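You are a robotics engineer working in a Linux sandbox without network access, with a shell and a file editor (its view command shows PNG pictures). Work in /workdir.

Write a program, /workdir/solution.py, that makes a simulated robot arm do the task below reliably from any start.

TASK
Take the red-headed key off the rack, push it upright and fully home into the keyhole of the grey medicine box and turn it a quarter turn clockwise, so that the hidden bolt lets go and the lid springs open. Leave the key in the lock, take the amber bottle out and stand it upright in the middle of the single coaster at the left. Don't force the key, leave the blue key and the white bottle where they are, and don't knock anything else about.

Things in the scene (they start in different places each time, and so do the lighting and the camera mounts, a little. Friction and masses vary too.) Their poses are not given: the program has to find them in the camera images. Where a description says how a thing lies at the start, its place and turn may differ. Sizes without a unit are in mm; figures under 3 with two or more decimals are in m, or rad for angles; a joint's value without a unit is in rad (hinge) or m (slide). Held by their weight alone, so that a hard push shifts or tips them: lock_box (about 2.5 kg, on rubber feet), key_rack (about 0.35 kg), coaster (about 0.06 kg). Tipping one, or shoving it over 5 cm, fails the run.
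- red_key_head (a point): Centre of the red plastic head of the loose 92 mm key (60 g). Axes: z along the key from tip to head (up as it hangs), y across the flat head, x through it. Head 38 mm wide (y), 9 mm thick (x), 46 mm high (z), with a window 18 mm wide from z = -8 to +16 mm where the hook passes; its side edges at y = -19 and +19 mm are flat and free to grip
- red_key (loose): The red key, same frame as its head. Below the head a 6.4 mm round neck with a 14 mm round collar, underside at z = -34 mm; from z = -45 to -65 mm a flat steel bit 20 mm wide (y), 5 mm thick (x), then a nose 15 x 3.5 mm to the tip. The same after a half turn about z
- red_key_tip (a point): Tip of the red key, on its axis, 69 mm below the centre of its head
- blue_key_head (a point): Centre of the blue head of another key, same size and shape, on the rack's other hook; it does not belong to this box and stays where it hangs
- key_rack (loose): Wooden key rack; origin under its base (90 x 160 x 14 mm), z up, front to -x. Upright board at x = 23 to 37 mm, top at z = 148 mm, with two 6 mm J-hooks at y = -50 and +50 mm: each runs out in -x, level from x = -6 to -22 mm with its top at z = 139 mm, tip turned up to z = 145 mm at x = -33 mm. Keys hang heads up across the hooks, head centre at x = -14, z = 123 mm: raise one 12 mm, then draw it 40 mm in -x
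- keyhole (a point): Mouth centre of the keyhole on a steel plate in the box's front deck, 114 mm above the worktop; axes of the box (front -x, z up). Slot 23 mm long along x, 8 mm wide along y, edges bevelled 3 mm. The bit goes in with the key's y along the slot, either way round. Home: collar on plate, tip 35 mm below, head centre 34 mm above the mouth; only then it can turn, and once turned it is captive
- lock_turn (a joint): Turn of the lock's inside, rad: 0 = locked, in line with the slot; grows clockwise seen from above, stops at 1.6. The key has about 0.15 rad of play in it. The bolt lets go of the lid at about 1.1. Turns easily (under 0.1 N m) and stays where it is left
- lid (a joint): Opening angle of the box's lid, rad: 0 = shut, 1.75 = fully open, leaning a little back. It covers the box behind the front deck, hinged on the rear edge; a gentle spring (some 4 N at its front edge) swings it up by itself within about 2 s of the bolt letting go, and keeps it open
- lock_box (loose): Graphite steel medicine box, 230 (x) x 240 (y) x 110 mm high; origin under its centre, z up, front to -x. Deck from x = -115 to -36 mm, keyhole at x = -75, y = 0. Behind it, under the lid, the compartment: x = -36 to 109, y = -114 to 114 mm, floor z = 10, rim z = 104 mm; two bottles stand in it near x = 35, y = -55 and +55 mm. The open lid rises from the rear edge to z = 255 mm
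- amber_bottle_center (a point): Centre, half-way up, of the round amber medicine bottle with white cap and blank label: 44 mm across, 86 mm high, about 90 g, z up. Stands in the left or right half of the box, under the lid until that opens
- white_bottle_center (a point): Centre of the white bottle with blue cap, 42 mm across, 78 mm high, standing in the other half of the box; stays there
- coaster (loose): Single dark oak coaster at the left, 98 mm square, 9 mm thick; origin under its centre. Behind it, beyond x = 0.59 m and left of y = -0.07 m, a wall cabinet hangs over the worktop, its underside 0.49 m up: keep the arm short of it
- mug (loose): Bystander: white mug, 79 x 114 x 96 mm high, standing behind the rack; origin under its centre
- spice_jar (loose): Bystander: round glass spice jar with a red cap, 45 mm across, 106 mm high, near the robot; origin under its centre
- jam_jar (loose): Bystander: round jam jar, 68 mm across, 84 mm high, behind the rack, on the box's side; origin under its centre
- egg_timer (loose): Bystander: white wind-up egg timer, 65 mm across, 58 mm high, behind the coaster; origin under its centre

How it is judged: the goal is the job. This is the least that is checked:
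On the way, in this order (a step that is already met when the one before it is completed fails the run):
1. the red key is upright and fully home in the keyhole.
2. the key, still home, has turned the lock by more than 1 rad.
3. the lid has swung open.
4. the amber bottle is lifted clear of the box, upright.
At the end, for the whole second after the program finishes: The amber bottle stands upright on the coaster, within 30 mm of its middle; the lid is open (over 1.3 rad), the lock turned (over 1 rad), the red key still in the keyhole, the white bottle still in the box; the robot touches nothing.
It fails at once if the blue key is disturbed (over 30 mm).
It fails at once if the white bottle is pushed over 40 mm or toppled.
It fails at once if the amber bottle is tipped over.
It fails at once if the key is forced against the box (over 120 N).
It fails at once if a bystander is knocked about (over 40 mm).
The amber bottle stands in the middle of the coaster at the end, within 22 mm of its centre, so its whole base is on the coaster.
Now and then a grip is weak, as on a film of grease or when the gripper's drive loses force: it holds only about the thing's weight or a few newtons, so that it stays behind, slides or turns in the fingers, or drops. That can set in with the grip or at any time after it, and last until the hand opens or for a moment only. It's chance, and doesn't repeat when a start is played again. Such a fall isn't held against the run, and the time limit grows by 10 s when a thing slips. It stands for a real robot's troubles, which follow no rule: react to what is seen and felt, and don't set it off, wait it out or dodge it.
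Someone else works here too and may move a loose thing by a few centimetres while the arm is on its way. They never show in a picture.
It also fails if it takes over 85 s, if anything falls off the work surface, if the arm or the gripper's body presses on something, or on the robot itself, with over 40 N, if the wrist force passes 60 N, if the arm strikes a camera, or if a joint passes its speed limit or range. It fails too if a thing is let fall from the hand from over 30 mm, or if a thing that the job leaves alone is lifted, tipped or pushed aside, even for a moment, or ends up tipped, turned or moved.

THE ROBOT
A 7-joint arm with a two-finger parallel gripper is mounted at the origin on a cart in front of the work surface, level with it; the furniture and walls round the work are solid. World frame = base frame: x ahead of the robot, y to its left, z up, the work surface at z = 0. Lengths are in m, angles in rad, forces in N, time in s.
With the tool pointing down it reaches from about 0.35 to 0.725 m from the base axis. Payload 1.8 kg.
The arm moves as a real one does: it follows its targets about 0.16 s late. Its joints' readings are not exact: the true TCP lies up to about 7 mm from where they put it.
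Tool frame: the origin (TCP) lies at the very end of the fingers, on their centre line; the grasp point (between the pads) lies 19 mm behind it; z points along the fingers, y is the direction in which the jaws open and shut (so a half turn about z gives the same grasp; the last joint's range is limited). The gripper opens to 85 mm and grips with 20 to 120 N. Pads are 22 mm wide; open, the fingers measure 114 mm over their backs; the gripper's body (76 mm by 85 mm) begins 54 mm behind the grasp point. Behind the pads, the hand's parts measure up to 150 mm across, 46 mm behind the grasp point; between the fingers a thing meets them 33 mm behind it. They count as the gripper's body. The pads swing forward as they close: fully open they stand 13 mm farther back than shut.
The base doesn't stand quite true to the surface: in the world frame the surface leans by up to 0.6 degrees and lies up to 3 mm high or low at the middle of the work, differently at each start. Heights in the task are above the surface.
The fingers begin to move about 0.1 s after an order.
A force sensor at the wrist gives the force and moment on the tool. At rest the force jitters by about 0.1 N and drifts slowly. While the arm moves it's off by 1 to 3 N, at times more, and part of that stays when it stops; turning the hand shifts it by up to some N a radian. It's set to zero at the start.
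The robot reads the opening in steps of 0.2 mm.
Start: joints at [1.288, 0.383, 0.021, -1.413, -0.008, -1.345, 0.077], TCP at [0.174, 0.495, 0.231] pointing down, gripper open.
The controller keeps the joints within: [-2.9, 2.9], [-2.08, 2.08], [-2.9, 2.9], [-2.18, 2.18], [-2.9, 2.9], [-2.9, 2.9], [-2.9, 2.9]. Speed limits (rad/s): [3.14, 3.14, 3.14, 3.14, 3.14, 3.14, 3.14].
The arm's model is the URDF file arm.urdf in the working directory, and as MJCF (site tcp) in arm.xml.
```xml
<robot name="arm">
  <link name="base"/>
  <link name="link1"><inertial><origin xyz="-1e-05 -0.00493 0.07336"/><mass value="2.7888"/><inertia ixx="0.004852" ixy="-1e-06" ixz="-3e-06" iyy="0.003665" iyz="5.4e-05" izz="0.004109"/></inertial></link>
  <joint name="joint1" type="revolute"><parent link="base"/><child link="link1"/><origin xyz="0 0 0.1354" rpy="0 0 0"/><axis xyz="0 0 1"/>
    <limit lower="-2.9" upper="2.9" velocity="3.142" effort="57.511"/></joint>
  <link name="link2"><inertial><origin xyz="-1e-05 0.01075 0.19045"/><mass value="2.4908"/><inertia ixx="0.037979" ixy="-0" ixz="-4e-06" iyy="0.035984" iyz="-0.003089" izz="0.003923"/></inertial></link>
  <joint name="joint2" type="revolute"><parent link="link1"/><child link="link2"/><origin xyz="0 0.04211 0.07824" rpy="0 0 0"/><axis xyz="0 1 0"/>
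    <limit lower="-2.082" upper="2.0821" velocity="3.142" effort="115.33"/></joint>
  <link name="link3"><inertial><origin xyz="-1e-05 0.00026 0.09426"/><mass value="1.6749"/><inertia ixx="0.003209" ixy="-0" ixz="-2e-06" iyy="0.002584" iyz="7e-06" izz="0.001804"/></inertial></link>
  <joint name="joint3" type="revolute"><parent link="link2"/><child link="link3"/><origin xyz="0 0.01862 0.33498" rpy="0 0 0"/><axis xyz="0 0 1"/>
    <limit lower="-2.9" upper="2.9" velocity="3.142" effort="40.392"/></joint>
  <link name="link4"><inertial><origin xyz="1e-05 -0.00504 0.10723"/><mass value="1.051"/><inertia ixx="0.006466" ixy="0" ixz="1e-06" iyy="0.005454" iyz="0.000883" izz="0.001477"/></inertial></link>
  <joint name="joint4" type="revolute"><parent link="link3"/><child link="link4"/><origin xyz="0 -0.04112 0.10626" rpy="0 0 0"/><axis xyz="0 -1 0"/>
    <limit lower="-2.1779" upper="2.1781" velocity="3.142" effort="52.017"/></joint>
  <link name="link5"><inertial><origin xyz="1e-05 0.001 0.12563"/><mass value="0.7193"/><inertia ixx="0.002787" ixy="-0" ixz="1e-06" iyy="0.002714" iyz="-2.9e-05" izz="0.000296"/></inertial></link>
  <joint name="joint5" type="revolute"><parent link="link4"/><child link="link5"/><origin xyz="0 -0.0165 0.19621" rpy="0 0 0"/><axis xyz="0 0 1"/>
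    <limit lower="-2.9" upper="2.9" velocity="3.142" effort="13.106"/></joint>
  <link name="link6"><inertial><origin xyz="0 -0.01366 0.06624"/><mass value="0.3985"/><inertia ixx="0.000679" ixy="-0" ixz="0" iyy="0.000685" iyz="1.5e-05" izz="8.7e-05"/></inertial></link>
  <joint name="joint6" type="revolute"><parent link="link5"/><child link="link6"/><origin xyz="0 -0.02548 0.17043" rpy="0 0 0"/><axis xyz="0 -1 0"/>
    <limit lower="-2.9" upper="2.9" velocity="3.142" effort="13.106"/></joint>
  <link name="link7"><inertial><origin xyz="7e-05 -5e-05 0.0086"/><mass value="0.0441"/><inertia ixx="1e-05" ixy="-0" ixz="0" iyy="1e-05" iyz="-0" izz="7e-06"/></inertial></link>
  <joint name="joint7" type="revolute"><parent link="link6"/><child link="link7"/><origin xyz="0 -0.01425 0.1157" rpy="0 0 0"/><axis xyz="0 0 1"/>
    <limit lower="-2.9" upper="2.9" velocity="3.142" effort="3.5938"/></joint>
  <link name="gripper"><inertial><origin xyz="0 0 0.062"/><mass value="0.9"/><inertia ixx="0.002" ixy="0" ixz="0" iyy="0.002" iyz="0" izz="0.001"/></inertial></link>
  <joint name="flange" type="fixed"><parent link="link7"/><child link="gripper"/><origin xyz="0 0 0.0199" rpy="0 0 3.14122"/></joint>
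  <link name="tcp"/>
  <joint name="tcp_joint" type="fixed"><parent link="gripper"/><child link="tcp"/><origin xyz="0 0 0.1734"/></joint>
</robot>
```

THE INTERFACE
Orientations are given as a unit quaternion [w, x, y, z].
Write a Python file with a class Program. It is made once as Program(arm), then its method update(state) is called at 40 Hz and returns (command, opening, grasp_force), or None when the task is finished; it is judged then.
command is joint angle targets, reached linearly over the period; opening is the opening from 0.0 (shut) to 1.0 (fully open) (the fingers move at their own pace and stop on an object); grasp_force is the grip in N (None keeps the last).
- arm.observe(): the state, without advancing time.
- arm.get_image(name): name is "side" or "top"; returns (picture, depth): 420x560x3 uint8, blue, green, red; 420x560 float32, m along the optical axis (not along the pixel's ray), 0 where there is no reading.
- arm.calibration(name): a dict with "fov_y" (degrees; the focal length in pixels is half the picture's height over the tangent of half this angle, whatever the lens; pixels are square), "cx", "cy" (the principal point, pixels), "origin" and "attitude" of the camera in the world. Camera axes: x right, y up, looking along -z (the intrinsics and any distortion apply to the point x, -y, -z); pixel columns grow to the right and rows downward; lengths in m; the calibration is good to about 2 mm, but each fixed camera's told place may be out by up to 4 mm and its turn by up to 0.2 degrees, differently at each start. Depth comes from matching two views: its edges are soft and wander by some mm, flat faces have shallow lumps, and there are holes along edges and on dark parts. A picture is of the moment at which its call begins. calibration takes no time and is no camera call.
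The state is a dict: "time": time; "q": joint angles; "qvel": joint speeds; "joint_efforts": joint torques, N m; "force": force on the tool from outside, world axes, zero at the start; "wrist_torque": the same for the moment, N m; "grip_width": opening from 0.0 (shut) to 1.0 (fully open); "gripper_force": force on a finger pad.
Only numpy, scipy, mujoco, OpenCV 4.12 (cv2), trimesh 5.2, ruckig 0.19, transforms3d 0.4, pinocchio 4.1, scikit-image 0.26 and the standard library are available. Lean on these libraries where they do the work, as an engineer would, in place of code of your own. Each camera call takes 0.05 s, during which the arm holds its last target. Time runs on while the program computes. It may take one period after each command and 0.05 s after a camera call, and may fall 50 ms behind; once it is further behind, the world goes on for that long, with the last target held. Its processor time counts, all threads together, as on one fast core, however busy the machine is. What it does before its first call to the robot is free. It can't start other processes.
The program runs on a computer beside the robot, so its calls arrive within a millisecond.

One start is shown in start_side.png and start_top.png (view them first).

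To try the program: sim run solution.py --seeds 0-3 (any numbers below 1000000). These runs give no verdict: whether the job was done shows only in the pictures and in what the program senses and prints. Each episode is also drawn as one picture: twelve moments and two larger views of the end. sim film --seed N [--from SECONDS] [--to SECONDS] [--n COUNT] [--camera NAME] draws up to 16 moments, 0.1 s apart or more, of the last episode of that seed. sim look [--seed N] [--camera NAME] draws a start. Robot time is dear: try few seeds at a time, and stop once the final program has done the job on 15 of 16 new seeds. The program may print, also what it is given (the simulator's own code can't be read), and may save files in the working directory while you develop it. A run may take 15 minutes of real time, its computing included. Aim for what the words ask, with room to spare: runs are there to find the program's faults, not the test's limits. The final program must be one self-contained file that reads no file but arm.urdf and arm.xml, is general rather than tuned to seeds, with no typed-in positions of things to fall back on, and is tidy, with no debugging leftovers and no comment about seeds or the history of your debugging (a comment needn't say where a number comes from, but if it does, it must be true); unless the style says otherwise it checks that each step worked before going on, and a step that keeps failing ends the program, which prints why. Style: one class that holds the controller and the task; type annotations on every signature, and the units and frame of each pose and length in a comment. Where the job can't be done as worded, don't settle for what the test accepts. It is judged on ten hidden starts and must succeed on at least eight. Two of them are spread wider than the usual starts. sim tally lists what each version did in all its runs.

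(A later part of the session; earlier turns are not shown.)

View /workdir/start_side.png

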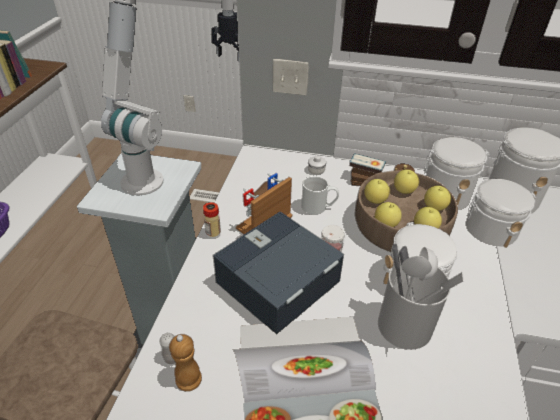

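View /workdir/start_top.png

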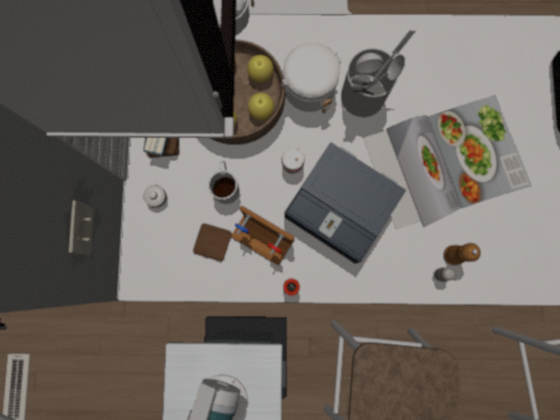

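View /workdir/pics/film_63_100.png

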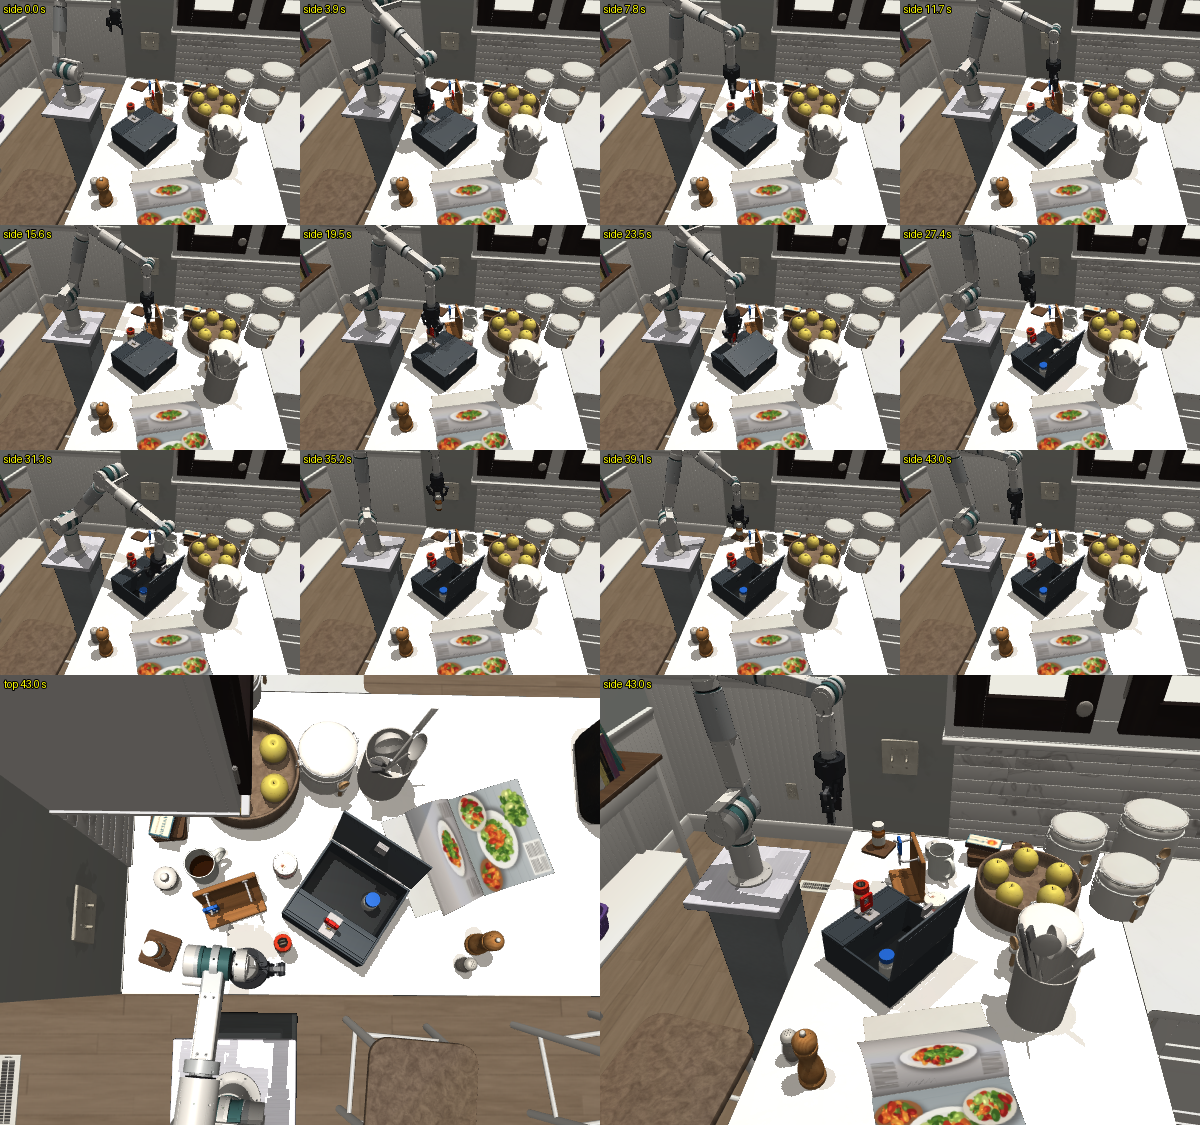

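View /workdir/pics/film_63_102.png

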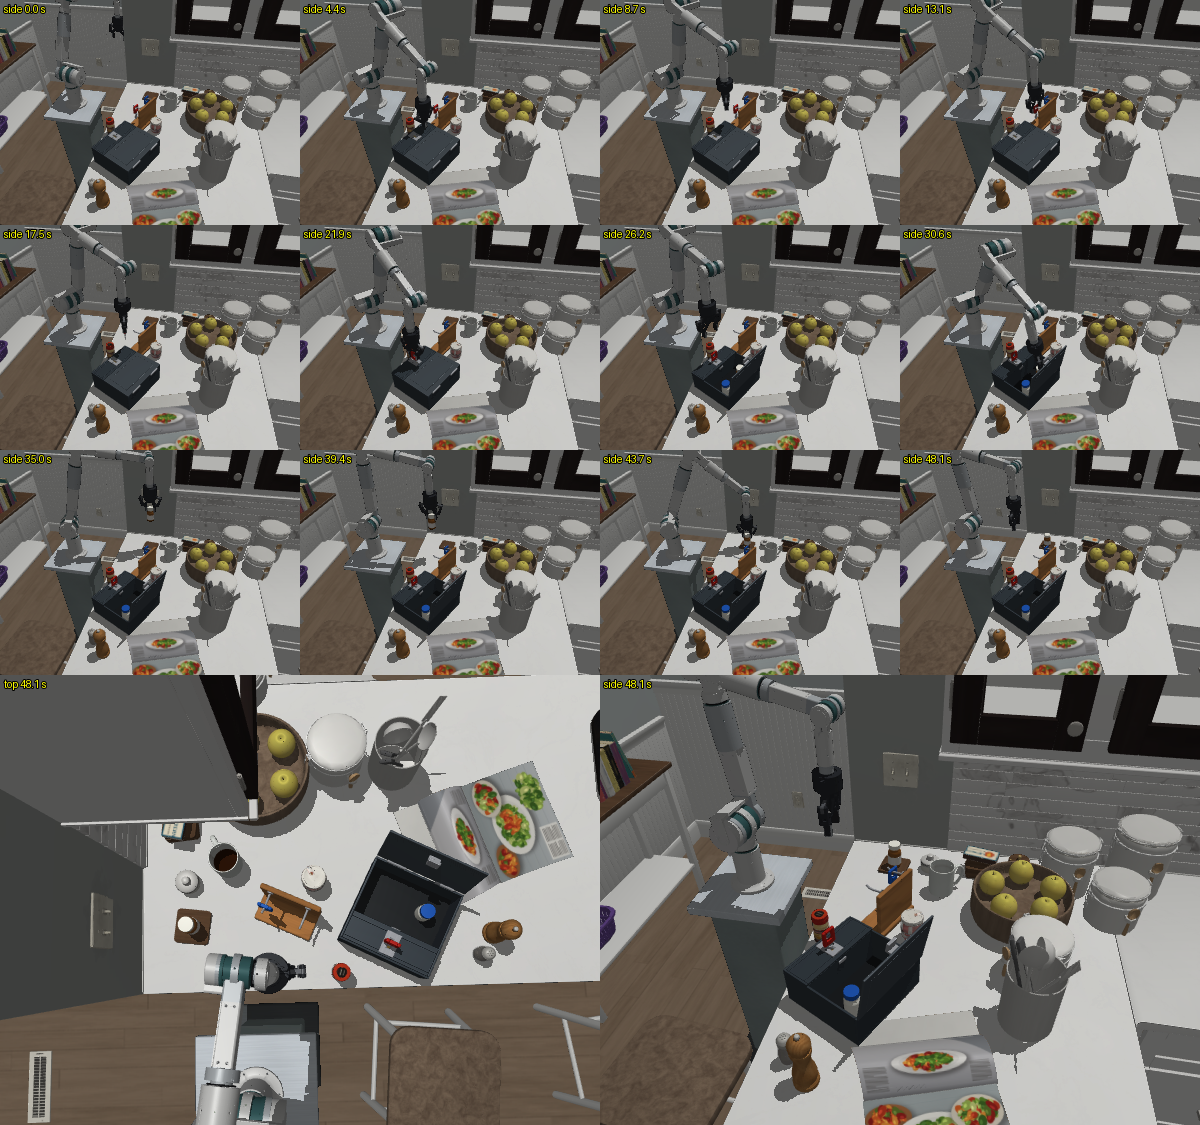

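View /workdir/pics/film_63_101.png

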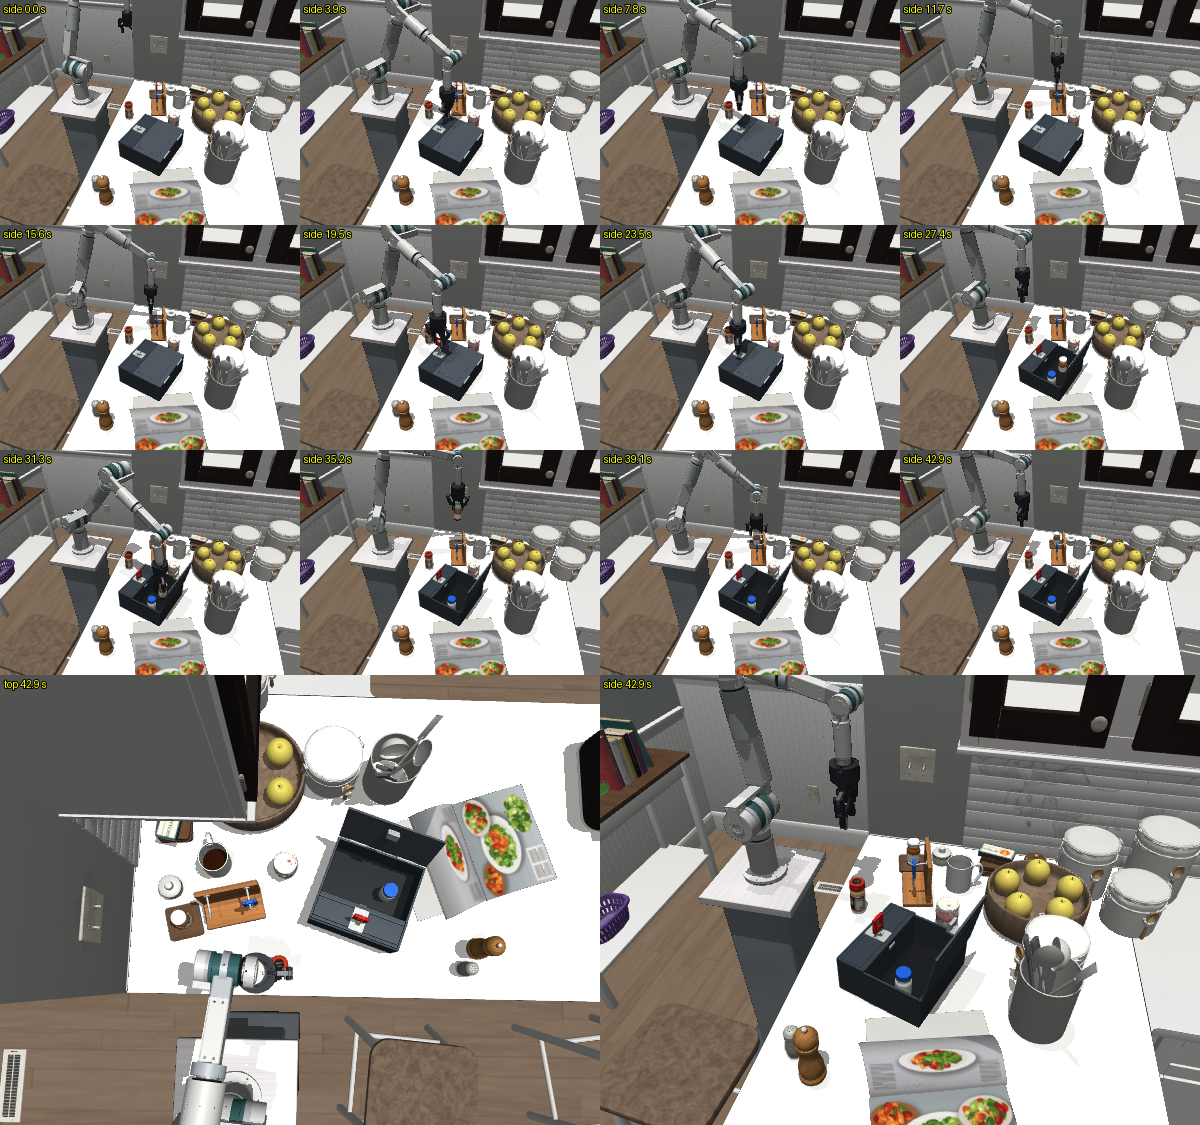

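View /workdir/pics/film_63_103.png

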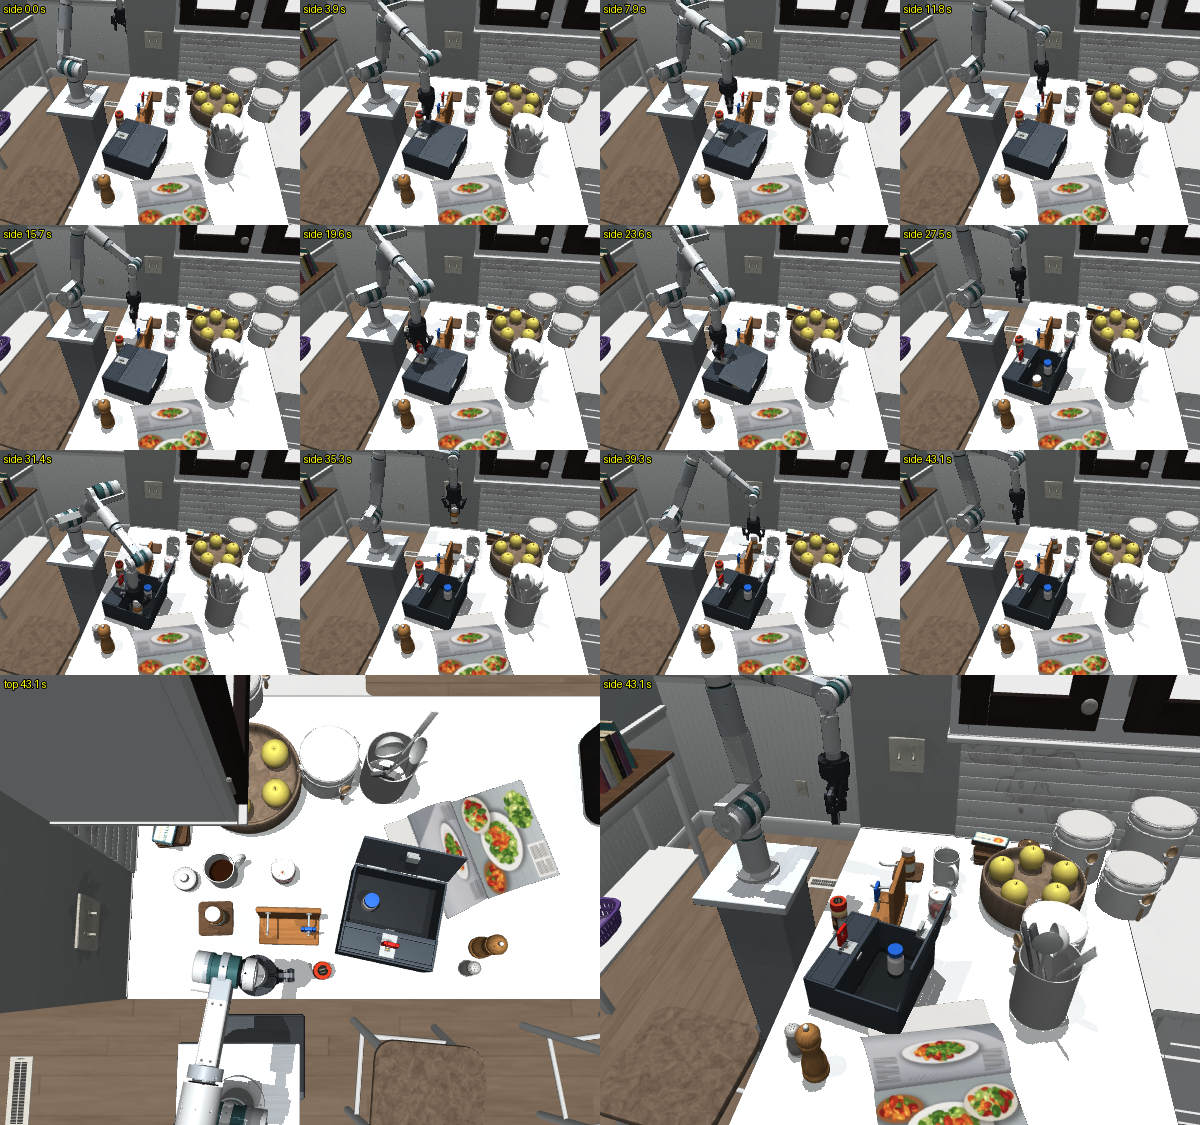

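```bash
cd /workdir && sim run solution.py --seeds 104-109
```

```text
seed 104: ran (43.62 s, 0.17 s of it while the program computed)
  peaks (forces smoothed over 0.04 s; joint_speed as a share of its limit): {'wrist_N': 20.46, 'joint_speed': 0.71}
  printed:
    Done at 42.1 s: the box is open and the bottle is on the coaster
seed 105: ran (47.74 s, 0.12 s of it while the program computed)
  peaks (forces smoothed over 0.04 s; joint_speed as a share of its limit): {'wrist_N': 20.59, 'joint_speed': 0.71}; upsets: ['coaster was moved 29 mm at 35.5 s']
  printed:
    36.4 s: the coaster seems to have been moved
    Done at 46.2 s: the box is open and the bottle is on the coaster
seed 106: ran (43.14 s, 0.22 s of it while the program computed)
  peaks (forces smoothed over 0.04 s; joint_speed as a share of its limit): {'wrist_N': 21.9, 'joint_speed': 0.71}
  printed:
    Done at 41.6 s: the box is open and the bottle is on the coaster
seed 107: ran (42.43 s, 0.18 s of it while the program computed)
  peaks (forces smoothed over 0.04 s; joint_speed as a share of its limit): {'wrist_N': 20.41, 'joint_speed': 0.71}
  printed:
    Done at 40.9 s: the box is open and the bottle is on the coaster
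seed 108: ran (48.71 s, 0.18 s of it while the program computed)
  peaks (forces smoothed over 0.04 s; joint_speed as a share of its limit): {'wrist_N': 20.49, 'joint_speed': 0.71}; upsets: ['coaster was moved 27 mm at 36.1 s']
  printed:
    37.2 s: the coaster seems to have been moved
    Done at 47.1 s: the box is open and the bottle is on the coaster
seed 109: ran (43.28 s, 0.18 s of it while the program computed)
  peaks (forces smoothed over 0.04 s; joint_speed as a share of its limit): {'wrist_N': 21.25, 'joint_speed': 0.71}
  printed:
    Done at 41.7 s: the box is open and the bottle is on the coaster
seed 104 drawn, picture: /workdir/pics/film_69_104.png
seed 105 drawn, picture: /workdir/pics/film_69_105.png
seed 106 drawn, picture: /workdir/pics/film_69_106.png
seed 107 drawn, picture: /workdir/pics/film_69_107.png
seed 108 drawn, picture: /workdir/pics/film_69_108.png
seed 109 drawn, picture: /workdir/pics/film_69_109.png
6 run
```

```bash
cd /workdir && cat > ends.py <<'EOF'
import sys,glob,cv2,numpy as np
rows=[]
for s in sys.argv[1:]:
    im=cv2.imread(sorted(glob.glob(f'pics/film_*_{s}.png'))[-1])[675:]
    t=np.hstack([im[110:330,110:470],im[130:350,780:1020]]).copy()
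    cv2.putText(t,s,(4,20),0,0.7,(0,255,255),2); rows.append(t)
cv2.imwrite('ends.png',cv2.resize(np.vstack([np.hstack(rows[i:i+2]) for i in range(0,len(rows),2)]),None,fx=1.4,fy=1.4,interpolation=cv2.INTER_CUBIC))
EOF
python ends.py 104 105 106 107 108 109
```

View /workdir/ends.png

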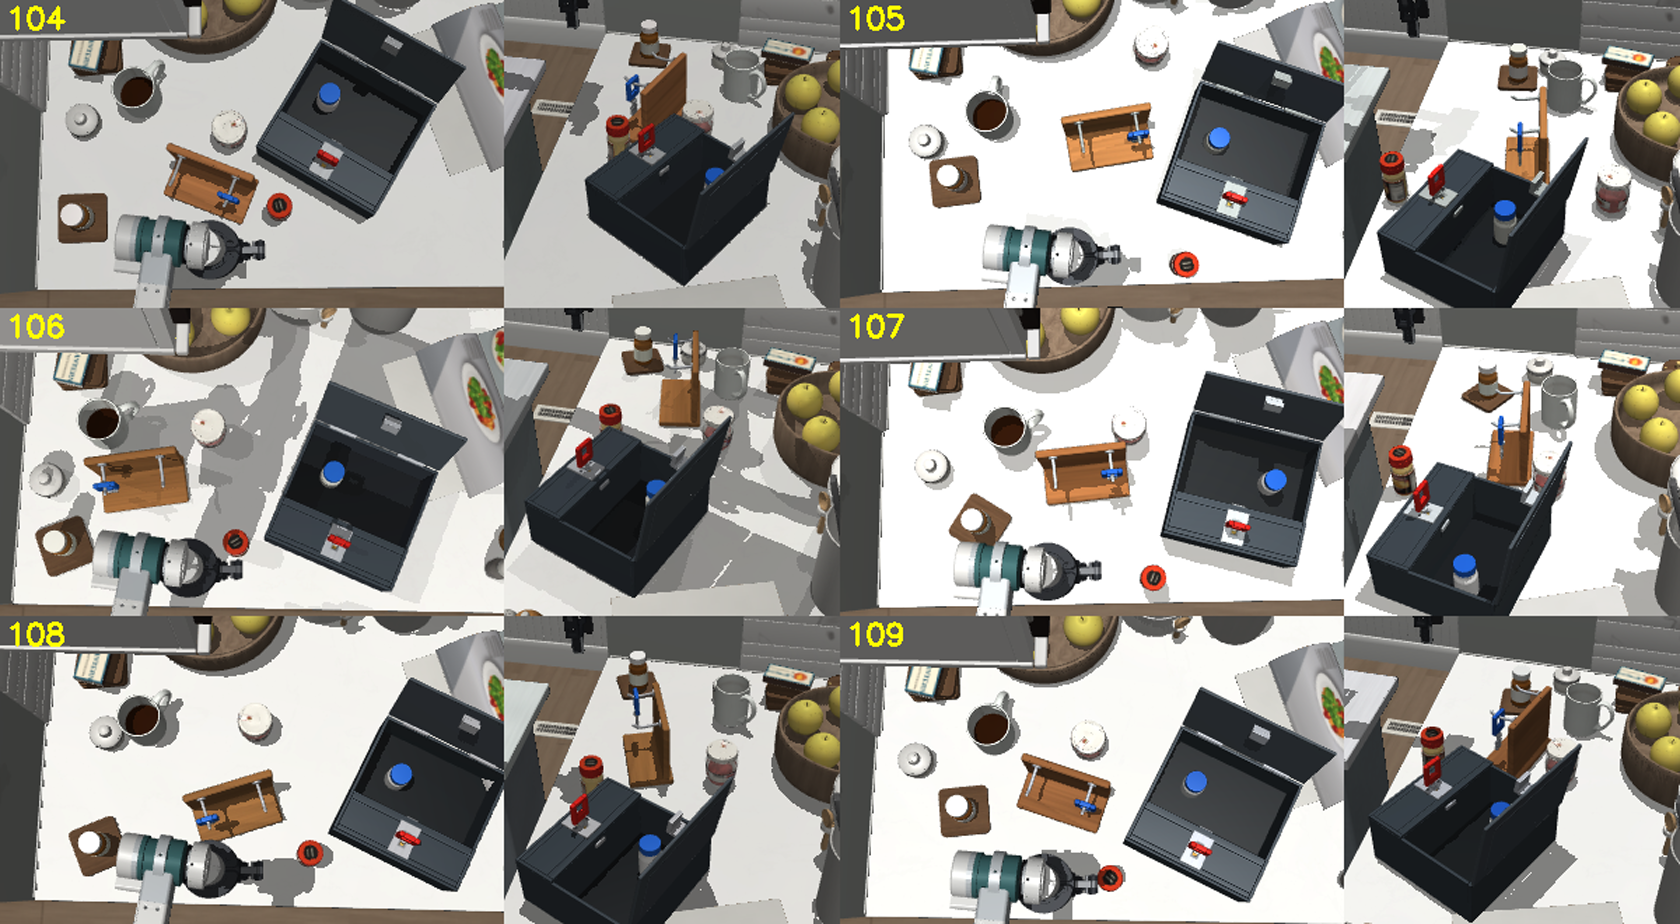

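```bash
cd /workdir && cat > ik.py <<'EOF'
import numpy as np, solution as S, mujoco
class A:
    def observe(s): return {"q":np.array([1.288,0.383,0.021,-1.413,-0.008,-1.345,0.077])}
    def calibration(s,n): return {"fov_y":50,"cx":280,"cy":210,"origin":[0,0,1],"attitude":[1,0,0,0]}
def run(p,*poses,**k):
    qs=[];err=0;t=0
    for _ in p._move(*poses,**k):
        qs.append(p._track().copy()); p.state={"q":qs[-1]}; err=max(err,np.linalg.norm(p._hand()[:3]-p.target[:3]))
    qs=np.array(qs); return f"t {len(qs)*.025:.2f} v {np.abs(np.diff(qs,axis=0)).max()/.025:.2f} err {err*1000:.1f} |q|max {np.abs(qs).max(0).round(2)}"
for L in [(0.32,-0.07,0.27),(0.26,-0.09,0.29),(0.23,-0.07,0.31),(0.24,-0.10,0.30)]:
    p=S.Program(A()); l=S.upright(L[:2],L[2],0); print(L)
    print(' start',run(p,S.ROUND_THE_WALL,l)); print('  q',p.joints.round(2), 'wrist',p.data.xpos[-4:].round(3).tolist())
    print(' deck',run(p,S.upright((0.4,-0.3),0.21,-0.5),S.upright((0.4,-0.3),0.127,-0.5)))
    print(' back',run(p,S.upright((0.4,-0.3),0.26,-0.5),l,speed=.28))
    c=np.array([0.4,0.15,0.26,np.pi/2,-.14,0]); print(' coaster',run(p,c,speed=.28))
    print(' held',run(p,np.r_[l[:3],c[3:]],speed=.28)); run(p,c)
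    print(' back',run(p,l,speed=.28))
    for yaw in (-1.7,1.8):
        c=np.array([0.5,-0.35,0.26,yaw,-.14,0]); print(' bottle',run(p,c)); print(' held',run(p,np.r_[l[:3],c[3:]],speed=.28)); run(p,l)
EOF
python ik.py; python - <<'EOF'
import glob;print(glob.glob('/workdir/out/*')[:8])
EOF
cat off2.py | head -30
```

```text
(0.32, -0.07, 0.27)
 start t 1.98 v 2.04 err 0.0 |q|max [1.33 0.38 0.26 1.95 0.07 1.54 0.31]
  q [-0.06 -0.07 -0.04 -1.85 -0.   -1.37 -0.1 ] wrist [[0.158, -0.014, 0.614], [0.321, -0.056, 0.579], [0.32, -0.07, 0.463], [0.32, -0.07, 0.443]]
 deck t 1.38 v 0.90 err 0.0 |q|max [0.57 0.42 0.05 1.85 0.01 1.37 0.14]
 back t 1.43 v 0.85 err 0.0 |q|max [0.57 0.42 0.05 1.86 0.   1.38 0.13]
 coaster t 1.55 v 1.45 err 0.0 |q|max [0.34 0.13 0.04 1.86 0.14 1.37 1.25]
 held t 1.00 v 1.11 err 0.0 |q|max [0.34 0.13 0.08 1.81 0.14 1.4  1.83]
 back t 1.55 v 1.48 err 0.0 |q|max [0.34 0.12 0.04 1.85 0.13 1.37 1.25]
 bottle t 1.68 v 1.61 err 0.0 |q|max [0.48 0.54 0.03 1.85 0.13 1.43 1.23]
 held t 1.30 v 1.16 err 0.0 |q|max [0.48 0.54 0.03 1.88 0.15 1.43 1.76]
 bottle t 1.75 v 2.20 err 13.0 |q|max [0.62 0.67 0.07 1.85 0.09 1.7  2.39]
 held t 1.30 v 1.40 err 0.0 |q|max [0.6  0.67 0.02 1.8  0.13 1.7  2.39]
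(0.26, -0.09, 0.29)
 start t 1.93 v 2.01 err 0.0 |q|max [1.33 0.41 0.33 1.97 0.11 1.57 0.34]
  q [-0.07 -0.2  -0.1  -1.89 -0.02 -1.44 -0.17] wrist [[0.1, -0.022, 0.62], [0.262, -0.076, 0.599], [0.26, -0.09, 0.483], [0.26, -0.09, 0.463]]
 deck t 1.40 v 1.00 err 0.0 |q|max [0.57 0.42 0.09 1.9  0.02 1.44 0.21]
 back t 1.45 v 0.98 err 0.0 |q|max [0.57 0.42 0.04 1.91 0.01 1.44 0.22]
 coaster t 1.55 v 1.37 err 0.0 |q|max [0.34 0.21 0.05 1.91 0.14 1.44 1.25]
 held t 1.10 v 1.15 err 0.0 |q|max [0.34 0.16 0.11 1.86 0.14 1.49 1.92]
 back t 1.55 v 1.43 err 0.0 |q|max [0.34 0.21 0.05 1.9  0.13 1.44 1.25]
 bottle t 1.68 v 1.74 err 0.0 |q|max [0.48 0.54 0.02 1.9  0.13 1.44 1.23]
 held t 1.38 v 1.19 err 0.0 |q|max [0.48 0.54 0.04 1.94 0.14 1.44 1.67]
 bottle t 1.75 v 2.20 err 8.1 |q|max [0.62 0.67 0.06 1.9  0.09 1.7  2.39]
 held t 1.38 v 1.40 err 0.0 |q|max [0.6  0.67 0.03 1.85 0.12 1.7  2.39]
(0.23, -0.07, 0.31)
 start t 1.83 v 1.72 err 0.0 |q|max [1.33 0.44 0.33 1.96 0.12 1.61 0.37]
  q [ 0.1  -0.29 -0.16 -1.9  -0.05 -1.53 -0.06] wrist [[0.062, -0.02, 0.626], [0.231, -0.056, 0.619], [0.23, -0.07, 0.503], [0.23, -0.07, 0.483]]
 deck t 1.48 v 1.08 err 0.0 |q|max [0.57 0.42 0.15 1.9  0.04 1.53 0.18]
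 back t 1.58 v 1.03 err 0.0 |q|max [0.57 0.42 0.05 1.92 0.01 1.52 0.2 ]
 coaster t 1.55 v 1.47 err 0.0 |q|max [0.34 0.3  0.04 1.92 0.14 1.52 1.25]
 held t 1.12 v 1.02 err 0.0 |q|max [0.34 0.25 0.12 1.87 0.14 1.56 1.86]
 back t 1.55 v 1.53 err 0.0 |q|max [0.34 0.29 0.04 1.91 0.13 1.53 1.25]
 bottle t 1.68 v 1.72 err 0.0 |q|max [0.48 0.54 0.02 1.91 0.13 1.53 1.23]
 held t 1.53 v 1.12 err 0.0 |q|max [0.48 0.53 0.06 1.94 0.14 1.53 1.73]
 bottle t 1.75 v 2.20 err 15.7 |q|max [0.62 0.67 0.08 1.91 0.09 1.7  2.39]
 held t 1.53 v 1.33 err 0.0 |q|max [0.6  0.67 0.02 1.87 0.12 1.7  2.39]
(0.24, -0.1, 0.3)
 start t 1.93 v 1.97 err 0.0 |q|max [1.33 0.45 0.36 1.97 0.13 1.6  0.35]
  q [-0.07 -0.24 -0.14 -1.89 -0.03 -1.48 -0.2 ] wrist [[0.081, -0.027, 0.624], [0.243, -0.086, 0.609], [0.24, -0.1, 0.493], [0.24, -0.1, 0.473]]
 deck t 1.40 v 1.05 err 0.0 |q|max [0.57 0.42 0.12 1.89 0.03 1.48 0.24]
 back t 1.48 v 1.03 err 0.0 |q|max [0.57 0.42 0.03 1.91 0.01 1.48 0.27]
 coaster t 1.55 v 1.32 err 0.0 |q|max [0.34 0.25 0.06 1.92 0.14 1.48 1.25]
 held t 1.18 v 1.16 err 0.0 |q|max [0.34 0.19 0.12 1.86 0.14 1.53 1.97]
 back t 1.55 v 1.40 err 0.0 |q|max [0.34 0.24 0.06 1.91 0.13 1.48 1.25]
 bottle t 1.68 v 1.80 err 0.0 |q|max [0.48 0.54 0.02 1.9  0.13 1.48 1.23]
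 held t 1.40 v 1.18 err 0.0 |q|max [0.48 0.53 0.04 1.95 0.14 1.47 1.62]
 bottle t 1.75 v 2.20 err 5.3 |q|max [0.62 0.67 0.06 1.9  0.09 1.7  2.39]
 held t 1.40 v 1.38 err 0.0 |q|max [0.6  0.67 0.03 1.85 0.12 1.7  2.39]
['/workdir/out/4297_04_look.pkl', '/workdir/out/4297_11_look.pkl', '/workdir/out/4383_15_look.pkl', '/workdir/out/4297_07_aim.pkl', '/workdir/out/4383_log.npy', '/workdir/out/4297_05_flat.pkl', '/workdir/out/4383_10_turned.pkl', '/workdir/out/8731_07_look.pkl']
import pickle,numpy as np,time,glob,solution as S,cv2
np.set_printoptions(precision=4, suppress=True, linewidth=200)
def load(f):
    d=pickle.load(open(f,'rb')); p=S.Program.__new__(S.Program); p.dbg=lambda *a,**k:print('   ',*a); V={}
    px=np.dstack(np.meshgrid(np.arange(560), np.arange(420)))
    for n,c in d['cams'].items():
        c['rays']=np.dstack([(px-c['centre'])/c['focal'],np.ones((420,560))]).astype('f4'); 
        if 'gain' not in c:
            v=p._with_cloud({**c,'depth':np.where(d[n][1]>0,d[n][1],np.float32('nan'))}); m=(np.abs(v['cloud']-[.4,-.2,0])<[.12,.45,.004]).all(2); c['gain']=(200/np.median(d[n][0][m],0)).astype('f4')
        V[n]=p._with_cloud({**c,'image':d[n][0].astype('f4')*c['gain'],'depth':np.where(d[n][1]>0,d[n][1],np.float32('nan'))})
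    p.cameras=d['cams']; vars(p).update(d['vars']); p._hand=lambda:d['hand'].copy(); p.surveyed=V; p.first=V; p.alarms={}
    return p,V
if __name__=='__main__':
  for t in('1278','7034','1500'):
    _,V0=load(f'out/{t}_01_look.pkl')
    for f in sorted(glob.glob(f'out/{t}*pkl')):
        p,V=load(f); print(f); t0=time.process_time()
        if any(k in f for k in('high','_over','home')):
            p.surveyed=V0; p.hold=S.SQUARE_HOLD; p._measure_hold(V['side']); p._box_moved(V['side'])
        if 'hover' in f: p.surveyed=V0; p._look=lambda n:V[n]; p._wood_moved('side',p.rack,.15)
        if 'look' in f: p._find_hanging_key(V['top']); p._find_key_in_lock(V['top']); print(p._find_keyhole(V['top']),p._find_coaster(V['top']))
        if 'open' in f:
            p.first=V0; print(p.keyhole); p.keyhole,p.lid_open=p._find_keyhole(V['top']); print(p.keyhole,p.lid_open); p._find_key_in_lock(V['top']);p._find_hanging_key(V['top']); b=p._find_bottle(V['top']); print(S.local(p.keyhole,b))
            h=np.arctan2(b[1],b[0]); print(p._roomiest([np.array([*b[:2],b[2]+.047,h+t,-.14,0]) for t in np.arange(2.3,-.8,-.15)],.03,.036))
        print('    t',round(time.process_time()-t0,3))
```

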